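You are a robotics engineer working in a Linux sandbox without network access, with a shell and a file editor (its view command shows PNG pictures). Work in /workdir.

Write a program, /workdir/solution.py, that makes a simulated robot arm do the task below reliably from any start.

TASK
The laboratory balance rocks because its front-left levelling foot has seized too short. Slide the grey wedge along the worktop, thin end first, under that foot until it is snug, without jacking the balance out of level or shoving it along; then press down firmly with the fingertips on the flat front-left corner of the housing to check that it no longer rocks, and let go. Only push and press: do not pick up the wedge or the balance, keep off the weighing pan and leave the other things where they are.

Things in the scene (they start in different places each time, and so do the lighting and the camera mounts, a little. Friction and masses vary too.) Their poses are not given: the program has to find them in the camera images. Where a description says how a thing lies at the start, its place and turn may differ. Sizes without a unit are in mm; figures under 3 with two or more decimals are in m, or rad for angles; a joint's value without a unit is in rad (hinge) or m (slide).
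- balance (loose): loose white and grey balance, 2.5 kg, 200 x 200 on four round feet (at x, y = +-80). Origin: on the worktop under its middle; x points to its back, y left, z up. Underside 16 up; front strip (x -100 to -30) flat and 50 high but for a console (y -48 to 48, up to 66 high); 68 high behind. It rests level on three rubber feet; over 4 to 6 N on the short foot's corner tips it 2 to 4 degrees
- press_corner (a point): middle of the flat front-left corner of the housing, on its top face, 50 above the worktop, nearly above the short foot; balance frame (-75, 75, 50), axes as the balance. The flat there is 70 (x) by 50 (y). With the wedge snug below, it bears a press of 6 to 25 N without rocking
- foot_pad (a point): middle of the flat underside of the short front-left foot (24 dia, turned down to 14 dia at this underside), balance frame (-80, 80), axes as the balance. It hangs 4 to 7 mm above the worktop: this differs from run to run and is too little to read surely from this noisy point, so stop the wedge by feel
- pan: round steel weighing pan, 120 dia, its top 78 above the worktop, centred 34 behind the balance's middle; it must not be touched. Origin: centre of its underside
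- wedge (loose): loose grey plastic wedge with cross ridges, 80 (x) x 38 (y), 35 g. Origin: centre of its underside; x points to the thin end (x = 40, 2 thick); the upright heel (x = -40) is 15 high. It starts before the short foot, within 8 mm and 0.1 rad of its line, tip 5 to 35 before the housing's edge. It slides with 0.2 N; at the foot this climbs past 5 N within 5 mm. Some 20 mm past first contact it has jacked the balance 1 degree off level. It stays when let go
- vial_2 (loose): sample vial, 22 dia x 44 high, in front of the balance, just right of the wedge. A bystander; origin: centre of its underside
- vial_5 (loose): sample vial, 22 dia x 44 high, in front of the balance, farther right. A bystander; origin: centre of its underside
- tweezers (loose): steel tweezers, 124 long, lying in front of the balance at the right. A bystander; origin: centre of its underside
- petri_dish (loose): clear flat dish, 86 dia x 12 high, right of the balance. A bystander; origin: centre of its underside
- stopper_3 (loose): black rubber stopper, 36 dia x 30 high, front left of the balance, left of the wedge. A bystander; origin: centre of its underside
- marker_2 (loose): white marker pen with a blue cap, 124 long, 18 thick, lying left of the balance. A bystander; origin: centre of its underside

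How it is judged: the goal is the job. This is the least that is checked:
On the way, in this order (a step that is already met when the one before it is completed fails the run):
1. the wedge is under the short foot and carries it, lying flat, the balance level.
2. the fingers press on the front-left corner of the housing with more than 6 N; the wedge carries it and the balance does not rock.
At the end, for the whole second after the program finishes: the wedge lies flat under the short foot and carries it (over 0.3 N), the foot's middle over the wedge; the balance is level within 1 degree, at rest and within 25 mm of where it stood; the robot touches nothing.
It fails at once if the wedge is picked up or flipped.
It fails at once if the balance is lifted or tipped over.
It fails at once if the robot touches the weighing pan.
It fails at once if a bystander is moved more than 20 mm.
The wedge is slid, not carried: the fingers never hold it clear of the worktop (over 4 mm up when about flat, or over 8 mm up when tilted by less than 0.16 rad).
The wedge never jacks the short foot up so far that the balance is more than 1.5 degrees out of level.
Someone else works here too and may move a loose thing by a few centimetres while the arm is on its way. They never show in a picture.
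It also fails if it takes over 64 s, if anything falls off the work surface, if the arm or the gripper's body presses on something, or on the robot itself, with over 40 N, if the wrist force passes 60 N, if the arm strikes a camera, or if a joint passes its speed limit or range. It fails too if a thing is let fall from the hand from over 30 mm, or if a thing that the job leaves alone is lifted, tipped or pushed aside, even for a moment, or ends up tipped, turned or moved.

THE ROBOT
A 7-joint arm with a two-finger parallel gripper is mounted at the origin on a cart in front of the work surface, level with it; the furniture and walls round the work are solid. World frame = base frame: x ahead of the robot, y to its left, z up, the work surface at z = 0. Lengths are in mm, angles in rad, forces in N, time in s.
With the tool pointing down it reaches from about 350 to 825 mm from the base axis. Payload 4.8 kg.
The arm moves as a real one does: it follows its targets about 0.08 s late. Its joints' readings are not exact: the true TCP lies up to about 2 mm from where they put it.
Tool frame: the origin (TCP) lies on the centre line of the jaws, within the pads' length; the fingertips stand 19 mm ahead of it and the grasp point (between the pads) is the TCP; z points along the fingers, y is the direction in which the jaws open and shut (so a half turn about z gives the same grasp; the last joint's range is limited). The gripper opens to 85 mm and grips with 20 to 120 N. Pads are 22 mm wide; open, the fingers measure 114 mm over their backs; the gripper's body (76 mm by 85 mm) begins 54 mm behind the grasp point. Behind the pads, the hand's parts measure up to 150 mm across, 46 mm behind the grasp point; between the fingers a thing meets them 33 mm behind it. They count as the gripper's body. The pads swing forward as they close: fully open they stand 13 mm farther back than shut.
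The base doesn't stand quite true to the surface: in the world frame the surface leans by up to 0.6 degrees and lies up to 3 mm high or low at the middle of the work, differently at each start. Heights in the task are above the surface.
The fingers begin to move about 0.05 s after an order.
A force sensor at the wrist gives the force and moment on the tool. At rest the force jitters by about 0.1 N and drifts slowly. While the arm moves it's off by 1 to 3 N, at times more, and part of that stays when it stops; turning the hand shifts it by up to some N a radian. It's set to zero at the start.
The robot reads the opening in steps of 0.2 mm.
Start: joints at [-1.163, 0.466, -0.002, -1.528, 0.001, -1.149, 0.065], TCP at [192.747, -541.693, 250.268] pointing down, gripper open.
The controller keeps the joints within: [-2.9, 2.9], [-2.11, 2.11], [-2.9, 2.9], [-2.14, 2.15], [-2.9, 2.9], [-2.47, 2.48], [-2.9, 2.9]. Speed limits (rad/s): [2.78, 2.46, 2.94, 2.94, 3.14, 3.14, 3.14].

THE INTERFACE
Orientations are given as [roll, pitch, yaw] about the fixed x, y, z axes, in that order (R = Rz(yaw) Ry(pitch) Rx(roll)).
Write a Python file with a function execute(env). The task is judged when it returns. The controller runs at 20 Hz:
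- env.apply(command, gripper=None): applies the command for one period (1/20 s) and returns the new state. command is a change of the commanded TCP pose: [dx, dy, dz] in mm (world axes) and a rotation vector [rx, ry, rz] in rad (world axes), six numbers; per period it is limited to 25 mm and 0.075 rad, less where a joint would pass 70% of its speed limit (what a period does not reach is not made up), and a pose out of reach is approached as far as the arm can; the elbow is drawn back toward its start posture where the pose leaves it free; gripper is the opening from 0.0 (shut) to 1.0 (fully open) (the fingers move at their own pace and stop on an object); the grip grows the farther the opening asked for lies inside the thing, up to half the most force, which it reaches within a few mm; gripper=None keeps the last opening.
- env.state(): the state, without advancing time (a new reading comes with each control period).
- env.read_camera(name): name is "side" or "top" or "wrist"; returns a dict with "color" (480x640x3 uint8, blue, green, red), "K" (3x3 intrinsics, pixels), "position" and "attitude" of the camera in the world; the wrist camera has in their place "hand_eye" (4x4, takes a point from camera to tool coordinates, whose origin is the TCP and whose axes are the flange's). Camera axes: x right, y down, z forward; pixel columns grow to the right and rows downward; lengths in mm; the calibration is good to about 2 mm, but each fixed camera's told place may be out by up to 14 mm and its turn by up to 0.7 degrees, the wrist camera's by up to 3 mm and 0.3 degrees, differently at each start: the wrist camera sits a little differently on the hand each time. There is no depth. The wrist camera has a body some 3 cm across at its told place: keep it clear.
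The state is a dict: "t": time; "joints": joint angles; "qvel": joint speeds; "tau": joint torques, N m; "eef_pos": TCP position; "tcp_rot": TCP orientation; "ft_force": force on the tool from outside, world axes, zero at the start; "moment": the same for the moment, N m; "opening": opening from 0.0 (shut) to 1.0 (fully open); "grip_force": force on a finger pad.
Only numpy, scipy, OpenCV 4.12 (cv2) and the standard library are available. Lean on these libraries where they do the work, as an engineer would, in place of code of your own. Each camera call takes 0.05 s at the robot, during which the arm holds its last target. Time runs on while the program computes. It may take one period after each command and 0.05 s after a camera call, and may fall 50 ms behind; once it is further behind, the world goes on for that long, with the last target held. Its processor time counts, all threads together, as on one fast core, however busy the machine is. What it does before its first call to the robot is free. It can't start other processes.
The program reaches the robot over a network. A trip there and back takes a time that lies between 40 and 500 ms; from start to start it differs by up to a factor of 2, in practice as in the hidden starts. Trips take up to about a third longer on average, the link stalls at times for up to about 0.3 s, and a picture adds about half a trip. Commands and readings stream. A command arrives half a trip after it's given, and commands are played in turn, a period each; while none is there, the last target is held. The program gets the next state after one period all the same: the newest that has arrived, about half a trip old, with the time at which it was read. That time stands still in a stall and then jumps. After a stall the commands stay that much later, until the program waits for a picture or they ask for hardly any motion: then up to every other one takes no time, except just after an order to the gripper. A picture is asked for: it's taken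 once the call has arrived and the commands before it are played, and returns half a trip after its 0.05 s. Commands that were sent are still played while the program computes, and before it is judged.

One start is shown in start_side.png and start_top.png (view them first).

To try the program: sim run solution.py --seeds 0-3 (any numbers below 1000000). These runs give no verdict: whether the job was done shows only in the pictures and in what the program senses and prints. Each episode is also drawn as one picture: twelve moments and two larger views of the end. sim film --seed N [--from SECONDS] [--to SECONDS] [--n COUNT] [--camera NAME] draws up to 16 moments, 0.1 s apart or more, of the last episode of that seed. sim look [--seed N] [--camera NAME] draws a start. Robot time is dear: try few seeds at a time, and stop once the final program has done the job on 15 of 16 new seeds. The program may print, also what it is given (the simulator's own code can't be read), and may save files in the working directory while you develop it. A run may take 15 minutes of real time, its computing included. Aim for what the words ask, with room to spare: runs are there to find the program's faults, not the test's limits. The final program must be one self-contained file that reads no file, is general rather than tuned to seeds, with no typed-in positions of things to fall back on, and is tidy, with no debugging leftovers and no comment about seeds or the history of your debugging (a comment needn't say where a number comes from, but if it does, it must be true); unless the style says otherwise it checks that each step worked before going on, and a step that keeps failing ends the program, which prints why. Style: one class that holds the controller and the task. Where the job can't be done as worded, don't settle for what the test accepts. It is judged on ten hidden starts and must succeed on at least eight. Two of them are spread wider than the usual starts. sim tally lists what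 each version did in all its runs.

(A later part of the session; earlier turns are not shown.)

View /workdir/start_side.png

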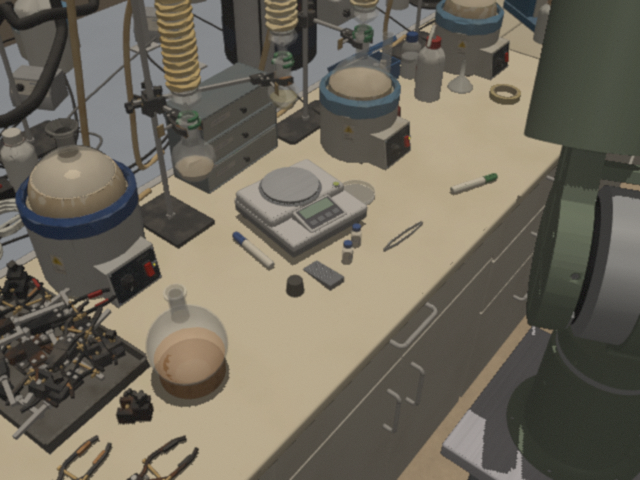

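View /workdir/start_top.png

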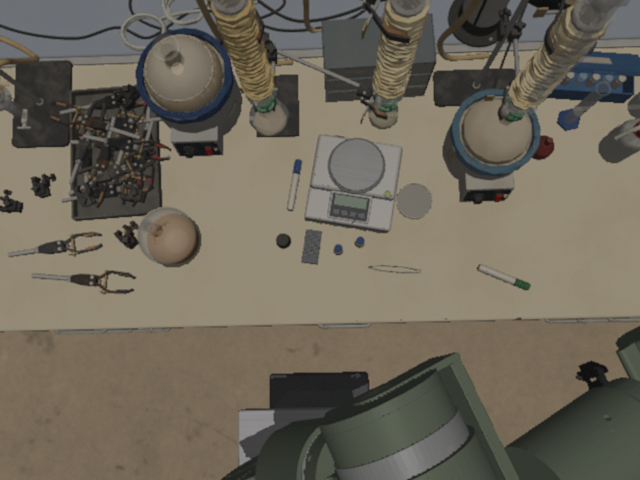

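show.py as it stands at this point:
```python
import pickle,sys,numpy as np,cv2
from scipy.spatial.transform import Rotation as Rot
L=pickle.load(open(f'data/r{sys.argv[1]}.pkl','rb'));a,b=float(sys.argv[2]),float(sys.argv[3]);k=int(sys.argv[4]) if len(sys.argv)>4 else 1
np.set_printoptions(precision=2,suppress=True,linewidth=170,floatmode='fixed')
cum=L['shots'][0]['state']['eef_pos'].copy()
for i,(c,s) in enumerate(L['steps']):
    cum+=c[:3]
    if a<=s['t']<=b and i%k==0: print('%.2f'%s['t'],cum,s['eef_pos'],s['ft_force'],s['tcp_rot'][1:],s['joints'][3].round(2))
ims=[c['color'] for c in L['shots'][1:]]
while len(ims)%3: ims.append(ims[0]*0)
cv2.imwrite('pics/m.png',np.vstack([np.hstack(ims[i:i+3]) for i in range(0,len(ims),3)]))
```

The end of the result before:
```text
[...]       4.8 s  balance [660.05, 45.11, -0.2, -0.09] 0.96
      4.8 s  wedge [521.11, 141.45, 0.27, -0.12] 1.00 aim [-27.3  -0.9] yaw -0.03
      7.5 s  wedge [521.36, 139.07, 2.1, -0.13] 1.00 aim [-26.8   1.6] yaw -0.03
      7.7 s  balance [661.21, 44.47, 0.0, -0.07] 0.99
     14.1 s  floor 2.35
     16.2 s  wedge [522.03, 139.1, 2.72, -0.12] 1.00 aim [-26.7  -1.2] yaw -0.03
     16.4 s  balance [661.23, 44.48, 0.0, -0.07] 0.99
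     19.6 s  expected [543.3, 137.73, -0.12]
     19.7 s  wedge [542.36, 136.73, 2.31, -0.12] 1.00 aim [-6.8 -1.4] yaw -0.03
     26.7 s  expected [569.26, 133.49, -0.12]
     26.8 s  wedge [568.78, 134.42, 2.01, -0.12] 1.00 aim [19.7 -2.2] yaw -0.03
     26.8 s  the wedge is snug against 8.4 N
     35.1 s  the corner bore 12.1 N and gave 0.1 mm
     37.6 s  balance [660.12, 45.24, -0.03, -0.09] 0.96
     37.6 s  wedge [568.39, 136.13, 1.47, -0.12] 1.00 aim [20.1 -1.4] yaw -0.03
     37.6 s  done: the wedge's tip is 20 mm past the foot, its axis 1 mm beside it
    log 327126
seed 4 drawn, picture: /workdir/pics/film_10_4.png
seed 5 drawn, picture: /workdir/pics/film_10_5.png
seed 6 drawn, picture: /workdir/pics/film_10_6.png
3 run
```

```bash
cd /workdir; python3 show.py 343964 10.8 12.6 2; echo; python3 show.py 343964 31 34.4 2; echo; python3 show.py 313167 12 14 2; echo;  python3 show.py 313167 22.5 26 2; echo; python3 show.py 313167 29 33 1
```

View /workdir/pics/m.png

```text
10.82 [507.45  10.67  36.79] [507.45  10.26  37.95] [ 0.22 -0.12 -0.07] [ 0.00 -0.33] -1.87
10.93 [507.45  10.67  36.49] [507.49  10.27  37.65] [ 0.29  0.26 -0.12] [ 0.00 -0.33] -1.87
11.03 [507.45  10.67  36.19] [507.52  10.27  37.35] [0.27 0.31 0.18] [ 0.00 -0.33] -1.87
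11.12 [507.45  10.67  35.89] [507.53  10.28  37.04] [0.33 0.05 0.22] [ 0.00 -0.33] -1.87
11.22 [507.45  10.67  35.59] [507.54  10.27  36.75] [0.15 0.19 0.30] [ 0.00 -0.33] -1.87
11.33 [507.45  10.67  35.29] [507.55  10.27  36.42] [0.28 0.16 0.12] [ 0.00 -0.33] -1.87
11.43 [507.45  10.67  34.99] [507.56  10.27  36.15] [0.22 0.33 0.39] [ 0.00 -0.33] -1.87
11.53 [507.45  10.67  34.69] [507.56  10.27  35.84] [ 0.30  0.33 -0.08] [ 0.00 -0.33] -1.87
11.63 [507.45  10.67  34.39] [507.57  10.27  35.52] [ 0.28  0.23 -0.10] [ 0.00 -0.33] -1.87
11.73 [507.45  10.67  34.09] [507.58  10.26  35.26] [0.14 0.73 4.56] [ 0.00 -0.33] -1.87
11.83 [507.46  10.67  34.25] [507.60  10.25  35.10] [-1.37  1.04 10.46] [ 0.00 -0.33] -1.87
11.93 [507.47  10.67  36.41] [507.62  10.24  35.03] [-2.72  1.71 14.43] [ 0.00 -0.33] -1.87
12.03 [507.50  10.67  39.47] [507.88  10.19  35.16] [-1.50  0.55  7.91] [ 0.00 -0.33] -1.87
12.13 [507.51  10.68  41.64] [508.50  10.12  35.62] [1.05 0.18 0.04] [ 0.00 -0.33] -1.87
12.22 [506.90  10.88  41.94] [506.84  10.06  37.00] [ 0.25  0.10 -0.65] [ 0.01 -0.33] -1.86
12.33 [502.22  12.43  41.94] [507.39  10.16  40.01] [0.49 0.25 0.64] [ 0.01 -0.33] -1.86
12.43 [494.12  15.11  41.93] [508.71  10.87  42.62] [ 0.16 -0.31 -0.61] [ 0.00 -0.33] -1.86
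12.53 [484.77  18.21  41.93] [505.61  13.34  44.39] [ 1.48 -0.65  0.07] [-0.00 -0.33] -1.87

31.08 [610.38 -20.53  73.15] [611.11 -20.93  75.56] [ 0.50  0.44 -0.71] [-0.00 -0.27] -1.57
31.19 [610.38 -20.53  72.96] [610.69 -20.93  75.25] [ 0.68 -0.02 -0.52] [-0.00 -0.27] -1.57
31.29 [610.38 -20.53  72.76] [610.75 -20.93  74.99] [ 0.32 -0.08  0.21] [-0.00 -0.27] -1.57
31.38 [610.38 -20.53  72.56] [610.60 -20.94  74.29] [-0.03 -0.06 -0.21] [-0.00 -0.27] -1.57
31.48 [610.38 -20.53  72.36] [610.40 -20.94  73.47] [ 0.37 -0.13 -0.03] [-0.00 -0.27] -1.57
31.58 [610.38 -20.53  72.16] [610.34 -20.93  72.95] [ 0.04 -0.60  0.04] [-0.00 -0.27] -1.57
31.68 [610.38 -20.53  71.96] [610.43 -20.95  72.78] [ 0.40 -0.04  0.20] [-0.00 -0.27] -1.57
31.79 [610.38 -20.53  71.77] [610.61 -20.94  72.77] [ 0.33 -0.24 -0.52] [-0.00 -0.27] -1.57
31.88 [610.38 -20.53  71.57] [610.76 -20.93  72.76] [ 0.18 -0.34 -0.16] [-0.00 -0.27] -1.57
31.99 [610.38 -20.53  71.37] [610.93 -20.93  72.75] [ 0.39 -0.56  0.21] [-0.00 -0.27] -1.57
32.08 [610.38 -20.53  71.17] [611.08 -20.92  72.73] [ 0.19 -0.41  0.28] [-0.00 -0.27] -1.57
32.19 [610.38 -20.53  70.97] [610.80 -20.93  72.21] [ 0.29 -0.19 -0.25] [-0.00 -0.27] -1.57
32.29 [610.38 -20.53  70.77] [609.98 -20.94  71.38] [ 0.34 -0.02  0.07] [-0.00 -0.27] -1.57
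32.39 [610.38 -20.53  70.58] [609.98 -20.96  71.19] [-0.41  1.06  7.44] [-0.00 -0.27] -1.57
32.48 [610.38 -20.53  70.50] [609.98 -20.94  71.18] [-1.09  1.28  7.60] [-0.00 -0.27] -1.57
32.58 [610.38 -20.53  70.42] [610.00 -20.94  71.18] [-1.46  1.26  8.42] [-0.00 -0.27] -1.57
32.68 [610.38 -20.53  70.36] [610.00 -20.94  71.16] [-2.23  1.23  8.78] [-0.00 -0.27] -1.57
32.78 [610.38 -20.53  70.30] [610.01 -20.94  71.16] [-3.07  1.30  9.80] [-0.00 -0.27] -1.57
32.88 [610.38 -20.53  70.26] [610.02 -20.93  71.15] [-3.70  1.52 10.36] [-0.00 -0.27] -1.57
32.99 [610.38 -20.53  70.22] [610.02 -20.93  71.14] [-4.39  1.73 10.80] [ 0.00 -0.27] -1.57
33.08 [610.38 -20.53  70.19] [610.03 -20.94  71.13] [-4.85  1.65 11.49] [ 0.00 -0.27] -1.57
33.19 [610.38 -20.53  70.17] [610.04 -20.94  71.13] [-5.53  1.82 11.89] [ 0.00 -0.27] -1.57
33.29 [610.38 -20.53  70.16] [610.05 -20.93  71.12] [-6.04  1.78 12.64] [ 0.00 -0.27] -1.57
33.38 [610.38 -20.53  70.16] [610.06 -20.93  71.12] [-6.52  1.72 12.99] [ 0.00 -0.27] -1.57
33.48 [610.38 -20.53  70.16] [610.06 -20.93  71.11] [-7.15  2.18 13.45] [ 0.00 -0.27] -1.57
33.59 [610.38 -20.53  70.17] [610.07 -20.93  71.10] [-7.55  2.18 13.76] [ 0.00 -0.27] -1.57
33.69 [610.38 -20.53  70.19] [610.07 -20.93  71.09] [-8.04  2.08 14.47] [ 0.00 -0.27] -1.57
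33.78 [610.38 -20.53  70.22] [610.08 -20.92  71.09] [-8.40  2.09 15.11] [ 0.00 -0.27] -1.57
33.88 [610.38 -20.53  70.25] [610.08 -20.93  71.08] [-8.68  2.13 15.38] [ 0.00 -0.27] -1.57
33.98 [610.38 -20.53  70.78] [610.09 -20.92  71.08] [-9.29  2.23 15.80] [ 0.00 -0.27] -1.57
34.08 [610.38 -20.53  74.66] [610.09 -20.92  71.08] [-9.72  2.16 16.33] [ 0.00 -0.27] -1.57
34.18 [610.39 -20.53  81.39] [610.10 -20.92  71.07] [-10.12   2.21  16.69] [ 0.00 -0.27] -1.57
34.28 [610.40 -20.53  89.15] [609.36 -20.95  71.70] [ 0.50 -0.09 -0.46] [ 0.00 -0.27] -1.57
34.38 [610.41 -20.53  95.88] [605.54 -20.99  76.04] [-0.21 -0.67 -0.57] [ 0.01 -0.27] -1.57

12.03 [395.70 147.43  34.81] [395.56 146.91  35.88] [ 0.06 -0.39  0.33] [ 0.00 -0.24] -2.08
12.13 [395.70 147.43  34.51] [395.55 146.90  35.58] [ 0.34 -0.43  0.07] [ 0.00 -0.24] -2.08
12.22 [395.70 147.43  34.21] [395.53 146.90  35.29] [ 0.40 -0.14  0.21] [ 0.00 -0.24] -2.08
12.32 [395.70 147.43  33.91] [395.53 146.89  35.00] [-0.19 -0.30  0.15] [ 0.00 -0.24] -2.08
12.43 [395.70 147.43  33.61] [395.51 146.88  34.66] [-0.07 -0.39 -0.05] [ 0.00 -0.24] -2.08
12.53 [395.70 147.43  33.31] [395.49 146.88  34.36] [ 0.04 -0.54  0.07] [ 0.00 -0.24] -2.08
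12.63 [395.70 147.43  33.01] [395.55 146.90  34.08] [-0.22 -0.64  0.16] [ 0.00 -0.24] -2.08
12.72 [395.70 147.43  32.71] [396.26 147.24  33.99] [ 0.21 -0.45  0.37] [-0.00 -0.24] -2.08
12.82 [395.70 147.43  32.41] [396.43 147.34  33.74] [-0.15 -0.32  0.05] [-0.00 -0.24] -2.08
12.93 [395.70 147.43  32.11] [396.43 147.33  33.44] [ 0.03 -0.26  0.39] [-0.00 -0.24] -2.08
13.03 [395.70 147.43  31.81] [396.42 147.33  33.14] [-0.30 -0.15  0.06] [-0.00 -0.24] -2.08
13.12 [395.70 147.43  31.51] [396.41 147.33  32.84] [-0.36 -0.11  1.51] [-0.00 -0.24] -2.08
13.22 [395.70 147.43  31.67] [396.42 147.32  32.60] [-0.96  0.28  8.90] [-0.00 -0.24] -2.08
13.32 [395.71 147.44  33.83] [396.42 147.30  32.46] [-1.05  0.71 15.21] [-0.00 -0.24] -2.08
13.43 [395.72 147.45  36.89] [396.41 147.24  32.51] [-0.92  2.57 12.57] [-0.00 -0.24] -2.08
13.53 [395.73 147.45  39.06] [396.00 146.80  32.83] [ 0.53 -0.39  1.72] [-0.00 -0.24] -2.08
13.62 [395.01 147.61  39.38] [394.56 146.23  34.41] [-0.08 -0.56 -0.29] [ 0.00 -0.24] -2.07
13.73 [389.54 148.82  39.51] [395.10 146.88  37.48] [ 0.42 -1.03 -0.11] [ 0.00 -0.24] -2.07
13.82 [380.33 150.85  39.73] [394.89 147.45  39.64] [ 0.37 -0.14 -0.47] [ 0.00 -0.24] -2.07
13.93 [370.31 153.06  39.98] [392.06 148.99  41.82] [ 1.71 -0.64  0.63] [ 0.01 -0.24] -2.07

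22.57 [423.01 138.95  23.12] [422.34 138.53  23.82] [-0.13 -0.62  0.12] [ 0.00 -0.15] -2.02
22.68 [423.51 138.87  23.12] [422.74 138.80  23.76] [-0.16  0.02  0.32] [ 0.00 -0.15] -2.02
22.77 [424.00 138.79  23.12] [423.21 138.74  23.75] [-0.16 -0.18  0.10] [ 0.00 -0.15] -2.02
22.88 [424.49 138.72  23.12] [423.85 138.40  23.81] [-0.25 -0.29 -0.22] [ 0.00 -0.15] -2.02
22.98 [424.99 138.64  23.12] [424.34 138.25  23.81] [-0.18 -0.36 -0.57] [ 0.00 -0.15] -2.02
23.07 [425.48 138.56  23.12] [424.79 138.11  23.81] [-0.50 -0.43 -0.71] [ 0.00 -0.15] -2.02
23.18 [425.98 138.49  23.12] [425.24 138.03  23.80] [-1.07 -0.41  0.29] [ 0.00 -0.15] -2.01
23.28 [426.47 138.41  23.12] [425.57 138.29  23.73] [-1.86 -0.56  1.63] [ 0.00 -0.15] -2.01
23.38 [426.97 138.34  23.12] [426.10 138.11  23.74] [-2.07 -0.36  0.42] [ 0.00 -0.15] -2.01
23.48 [427.46 138.26  23.12] [426.55 137.94  23.74] [-2.98  0.13  0.41] [ 0.00 -0.15] -2.01
23.58 [427.88 138.20  23.12] [426.97 137.86  23.72] [-4.20 -0.11  1.72] [ 0.00 -0.15] -2.01
23.68 [428.31 138.13  23.12] [427.36 137.81  23.71] [-4.96  0.03  1.98] [ 0.00 -0.15] -2.01
23.77 [428.73 138.07  23.12] [427.74 137.77  23.71] [-5.59  0.01  2.08] [ 0.00 -0.15] -2.01
23.88 [428.94 138.04  23.12] [428.08 137.73  23.70] [-5.94  0.04  2.65] [ 0.00 -0.15] -2.01
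23.98 [428.94 138.04  23.12] [428.45 137.70  23.70] [-6.03  0.01  2.78] [ 0.00 -0.15] -2.01
24.08 [428.94 138.04  23.12] [428.63 137.69  23.68] [-5.87 -0.19  3.39] [ 0.00 -0.15] -2.01
24.18 [428.94 138.04  23.12] [428.63 137.69  23.68] [-5.99 -0.03  3.72] [ 0.00 -0.15] -2.01
24.27 [428.94 138.04  23.12] [428.62 137.69  23.68] [-5.98 -0.23  3.55] [ 0.00 -0.15] -2.01
24.38 [428.94 138.04  23.12] [428.64 137.69  23.68] [-5.90 -0.13  3.27] [ 0.00 -0.15] -2.01
24.48 [428.94 138.04  23.12] [428.63 137.69  23.68] [-5.69 -0.29  3.31] [ 0.00 -0.15] -2.01
24.57 [428.94 138.04  23.12] [428.63 137.69  23.68] [-5.83 -0.24  3.69] [ 0.00 -0.15] -2.01
24.68 [428.94 138.04  23.12] [428.63 137.69  23.68] [-5.67 -0.23  3.39] [ 0.00 -0.15] -2.01
24.97 [428.36 138.13  23.27] [428.64 137.69  23.69] [-5.58  0.06  3.44] [ 0.00 -0.15] -2.01
25.06 [426.95 138.34  23.62] [428.63 137.69  23.68] [-5.76 -0.01  3.18] [ 0.00 -0.15] -2.01
25.16 [425.55 138.54  23.97] [428.63 137.69  23.68] [-5.60 -0.29  3.37] [ 0.00 -0.15] -2.01
25.26 [424.97 138.63  24.12] [428.63 137.69  23.68] [-5.61  0.06  3.38] [ 0.00 -0.15] -2.01
25.36 [424.54 138.69  27.15] [428.63 137.69  23.68] [-5.45 -0.07  3.49] [ 0.00 -0.15] -2.01
25.46 [423.33 138.87  35.70] [428.62 137.94  23.75] [-2.99 -1.16 -0.66] [ 0.00 -0.15] -2.01
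25.57 [421.55 139.14  48.30] [426.97 139.30  26.96] [ 0.85  0.61 -0.71] [ 0.00 -0.15] -2.01
25.66 [419.50 139.44  62.78] [423.17 138.51  36.09] [ 1.54  0.01 -0.86] [ 0.01 -0.15] -2.01
25.76 [417.55 139.73  76.62] [421.11 138.56  52.25] [-0.38 -0.79  0.52] [ 0.00 -0.15] -2.01
25.86 [416.02 139.96  87.44] [420.31 139.90  70.30] [ 1.23 -0.10  0.88] [-0.00 -0.15] -2.01
25.96 [415.18 140.08  93.35] [418.31 140.56  85.25] [-0.05 -0.84 -0.07] [-0.01 -0.14] -2.01

29.01 [516.44 124.14  72.63] [516.73 123.79  74.02] [-0.07 -0.21 -0.09] [-0.00 -0.15] -1.79
29.06 [516.44 124.14  72.54] [516.74 123.80  73.94] [ 0.01 -0.66 -0.06] [-0.00 -0.15] -1.79
29.11 [516.44 124.14  72.44] [516.75 123.81  73.87] [-0.27 -0.56 -0.25] [-0.00 -0.15] -1.79
29.16 [516.44 124.14  72.34] [516.77 123.81  73.81] [-0.08 -0.22 -0.01] [-0.00 -0.15] -1.79
29.21 [516.44 124.14  72.24] [516.78 123.82  73.74] [ 0.21 -0.23  0.10] [-0.00 -0.15] -1.79
29.26 [516.44 124.14  72.14] [516.81 123.82  73.68] [-0.21 -0.45  0.02] [-0.00 -0.15] -1.79
29.31 [516.44 124.14  72.04] [516.82 123.83  73.60] [-0.24 -0.34  0.11] [-0.00 -0.15] -1.79
29.36 [516.44 124.14  71.94] [516.83 123.84  73.54] [-0.40 -0.49  0.19] [-0.00 -0.15] -1.79
29.41 [516.44 124.14  71.84] [516.85 123.84  73.48] [-0.10 -0.31  0.10] [-0.00 -0.15] -1.79
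29.46 [516.44 124.14  71.74] [516.88 123.85  73.42] [-0.21 -0.17  0.09] [-0.00 -0.15] -1.79
29.51 [516.44 124.14  71.64] [516.89 123.85  73.36] [ 0.01 -0.15  0.07] [-0.00 -0.15] -1.79
29.56 [516.44 124.14  71.54] [516.91 123.86  73.30] [-0.24 -0.39  0.19] [-0.00 -0.15] -1.79
29.61 [516.44 124.14  71.44] [516.92 123.87  73.24] [-0.44 -0.63  0.05] [-0.00 -0.15] -1.79
29.67 [516.44 124.14  71.35] [516.95 123.88  73.17] [-0.43 -0.37  0.07] [-0.00 -0.15] -1.79
29.71 [516.44 124.14  71.25] [516.97 123.88  73.12] [-0.37 -0.51  0.27] [-0.00 -0.15] -1.79
29.76 [516.44 124.14  71.15] [516.99 123.89  73.06] [-0.46 -0.54  0.13] [-0.00 -0.15] -1.79
29.81 [516.44 124.14  71.05] [517.01 123.91  73.01] [-0.79 -0.39  0.18] [-0.00 -0.15] -1.79
29.86 [516.44 124.14  70.95] [517.03 123.90  72.95] [-0.34 -0.61  0.22] [-0.00 -0.15] -1.79
29.92 [516.44 124.14  70.85] [517.06 123.92  72.89] [-0.37 -0.45  0.18] [-0.00 -0.15] -1.79
29.96 [516.44 124.14  70.75] [517.08 123.93  72.85] [-0.21 -0.39  0.14] [-0.00 -0.15] -1.79
30.01 [516.44 124.14  70.65] [517.10 123.94  72.79] [-0.21 -0.69  0.28] [-0.00 -0.15] -1.79
30.06 [516.44 124.14  70.55] [517.12 123.94  72.74] [-0.27 -0.58  0.37] [-0.00 -0.15] -1.79
30.11 [516.44 124.14  70.45] [517.10 123.93  72.59] [-0.44 -0.19  0.41] [-0.00 -0.15] -1.79
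30.17 [516.44 124.14  70.35] [517.01 123.90  72.27] [ 0.02 -0.75 -0.04] [-0.00 -0.15] -1.79
30.21 [516.44 124.14  70.25] [516.90 123.86  71.97] [ 0.08 -0.49  0.18] [-0.00 -0.15] -1.79
30.26 [516.44 124.14  70.16] [516.76 123.81  71.60] [ 0.10 -0.28  0.49] [-0.00 -0.15] -1.79
30.32 [516.44 124.14  70.06] [516.60 123.75  71.17] [-0.29 -0.34  0.20] [-0.00 -0.15] -1.79
30.36 [516.44 124.14  69.96] [516.52 123.72  70.93] [-0.12 -0.05  0.20] [-0.00 -0.15] -1.79
30.41 [516.44 124.14  69.86] [516.46 123.70  70.71] [-0.02 -0.22  0.05] [-0.00 -0.15] -1.79
30.46 [516.44 124.14  69.76] [516.43 123.69  70.57] [ 0.30 -0.01  0.01] [-0.00 -0.15] -1.79
30.52 [516.44 124.14  69.66] [516.46 123.69  70.48] [ 0.29 -0.12 -0.03] [-0.00 -0.15] -1.79
30.56 [516.44 124.14  69.56] [516.49 123.70  70.45] [0.56 0.02 0.23] [-0.00 -0.15] -1.79
30.61 [516.44 124.14  69.46] [516.51 123.71  70.40] [ 0.44 -0.24  0.25] [-0.00 -0.15] -1.79
30.66 [516.44 124.14  69.36] [516.55 123.73  70.36] [ 0.55 -0.12  0.42] [-0.00 -0.15] -1.79
30.71 [516.44 124.14  69.26] [516.58 123.74  70.32] [ 0.38 -0.25  0.17] [-0.00 -0.15] -1.79
30.76 [516.44 124.14  69.16] [516.61 123.74  70.28] [ 0.26 -0.08  0.16] [-0.00 -0.15] -1.79
30.81 [516.44 124.14  69.06] [516.62 123.76  70.23] [ 0.42 -0.09  0.28] [-0.00 -0.15] -1.79
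30.86 [516.44 124.14  68.97] [516.65 123.78  70.18] [ 0.12 -0.32  0.23] [-0.00 -0.15] -1.79
30.91 [516.44 124.14  68.87] [516.68 123.77  70.15] [ 0.37 -0.41  0.19] [-0.00 -0.15] -1.79
30.96 [516.44 124.14  68.77] [516.68 123.78  70.05] [ 0.27 -0.17 -0.02] [-0.00 -0.15] -1.79
31.01 [516.44 124.14  68.67] [516.64 123.76  69.85] [ 0.32 -0.55  0.32] [-0.00 -0.15] -1.79
31.06 [516.44 124.14  68.57] [516.63 123.76  69.65] [-0.13  0.59  4.65] [-0.00 -0.15] -1.79
31.12 [516.44 124.14  68.47] [516.62 123.77  69.49] [-1.09  1.15 11.10] [-0.00 -0.15] -1.79
31.16 [516.44 124.14  68.46] [516.62 123.79  69.43] [-1.76  1.33 13.91] [-0.00 -0.15] -1.79
31.22 [516.44 124.14  68.46] [516.64 123.80  69.42] [-2.36  0.93 14.37] [-0.00 -0.15] -1.79
31.26 [516.44 124.14  68.48] [516.65 123.80  69.41] [-2.96  0.79 15.14] [-0.00 -0.15] -1.79
31.31 [516.44 124.14  68.49] [516.67 123.81  69.40] [-3.14  0.92 15.48] [-0.00 -0.15] -1.79
31.36 [516.44 124.14  68.51] [516.67 123.82  69.39] [-3.67  0.88 15.76] [-0.00 -0.15] -1.79
31.42 [516.44 124.14  68.54] [516.68 123.82  69.38] [-4.23  0.88 16.37] [-0.00 -0.15] -1.79
31.46 [516.44 124.14  68.56] [516.69 123.83  69.37] [-4.58  0.63 17.08] [-0.00 -0.15] -1.79
31.51 [516.44 124.14  68.59] [516.70 123.83  69.37] [-5.14  0.64 17.42] [-0.00 -0.15] -1.79
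31.56 [516.44 124.14  68.63] [516.70 123.83  69.35] [-5.62  0.62 18.01] [-0.00 -0.15] -1.79
31.61 [516.44 124.14  68.67] [516.71 123.84  69.35] [-5.72  0.78 18.37] [-0.00 -0.15] -1.79
31.66 [516.44 124.14  68.71] [516.72 123.84  69.34] [-6.28  0.51 18.74] [-0.00 -0.15] -1.79
31.71 [516.44 124.14  68.75] [516.73 123.85  69.33] [-6.70  0.70 19.23] [-0.00 -0.15] -1.79
31.76 [516.44 124.14  68.80] [516.74 123.86  69.32] [-7.22  0.35 19.86] [-0.00 -0.15] -1.79
31.81 [516.44 124.14  68.86] [516.74 123.86  69.31] [-7.55  0.56 20.07] [-0.00 -0.15] -1.79
31.87 [516.44 124.14  68.91] [516.75 123.86  69.31] [-8.04  0.47 20.68] [-0.00 -0.15] -1.79
31.92 [516.44 124.14  68.97] [516.76 123.86  69.30] [-8.39  0.38 21.15] [-0.00 -0.15] -1.79
31.96 [516.44 124.14  69.03] [516.77 123.86  69.30] [-8.79  0.17 21.43] [-0.00 -0.15] -1.79
32.01 [516.44 124.14  69.10] [516.77 123.87  69.29] [-8.97  0.21 22.24] [-0.00 -0.15] -1.79
32.06 [516.44 124.14  69.17] [516.78 123.87  69.28] [-9.50  0.49 22.51] [-0.00 -0.15] -1.79
32.11 [516.44 124.14  69.24] [516.79 123.88  69.28] [-9.94  0.29 22.61] [-0.00 -0.15] -1.79
32.16 [516.44 124.14  69.31] [516.79 123.88  69.27] [-10.10   0.38  23.13] [-0.00 -0.15] -1.79
32.22 [516.44 124.14  69.39] [516.80 123.88  69.27] [-10.46   0.19  23.78] [-0.00 -0.15] -1.79
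32.26 [516.44 124.14  69.46] [516.81 123.89  69.26] [-10.86   0.05  24.05] [-0.00 -0.15] -1.79
32.31 [516.44 124.14  69.97] [516.74 123.86  69.22] [-6.85  1.85 27.03] [-0.00 -0.15] -1.79
32.36 [516.44 124.14  71.47] [516.70 123.84  69.19] [-5.41  2.33 28.50] [-0.00 -0.15] -1.79
32.41 [516.44 124.14  73.86] [516.70 123.85  69.18] [-5.70  1.97 28.83] [-0.00 -0.15] -1.79
32.46 [516.44 124.14  76.96] [516.72 123.84  69.19] [-5.99  2.34 28.96] [-0.00 -0.15] -1.79
32.52 [516.45 124.14  80.58] [516.72 123.82  69.25] [-6.99  2.15 23.71] [-0.00 -0.15] -1.79
32.56 [516.45 124.14  84.46] [516.47 123.72  69.66] [2.16 0.57 1.63] [-0.00 -0.15] -1.79
32.61 [516.45 124.14  88.34] [515.19 123.30  70.81] [ 0.72 -0.40 -0.16] [ 0.00 -0.15] -1.79
32.66 [516.46 124.14  91.96] [513.36 122.79  72.95] [-0.42 -0.45 -0.18] [ 0.01 -0.15] -1.79
32.71 [516.46 124.14  95.07] [511.71 122.41  76.23] [-0.38 -0.33 -1.31] [ 0.01 -0.15] -1.79
32.76 [516.46 124.14  97.45] [510.64 122.20  80.49] [ 0.54 -0.95 -1.93] [ 0.01 -0.15] -1.79
32.81 [516.46 124.14  98.95] [510.62 122.33  85.55] [ 0.52 -0.16 -0.55] [ 0.01 -0.15] -1.79
32.86 [516.46 124.14  99.46] [511.98 122.90  91.04] [ 0.52 -0.98 -1.24] [ 0.01 -0.15] -1.79
32.91 [514.74 124.11 101.56] [514.11 123.67  96.20] [ 0.49 -0.47 -0.42] [ 0.00 -0.15] -1.78
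32.96 [509.70 124.01 107.72] [516.18 124.40 100.23] [0.30 0.28 0.33] [-0.00 -0.15] -1.78
```

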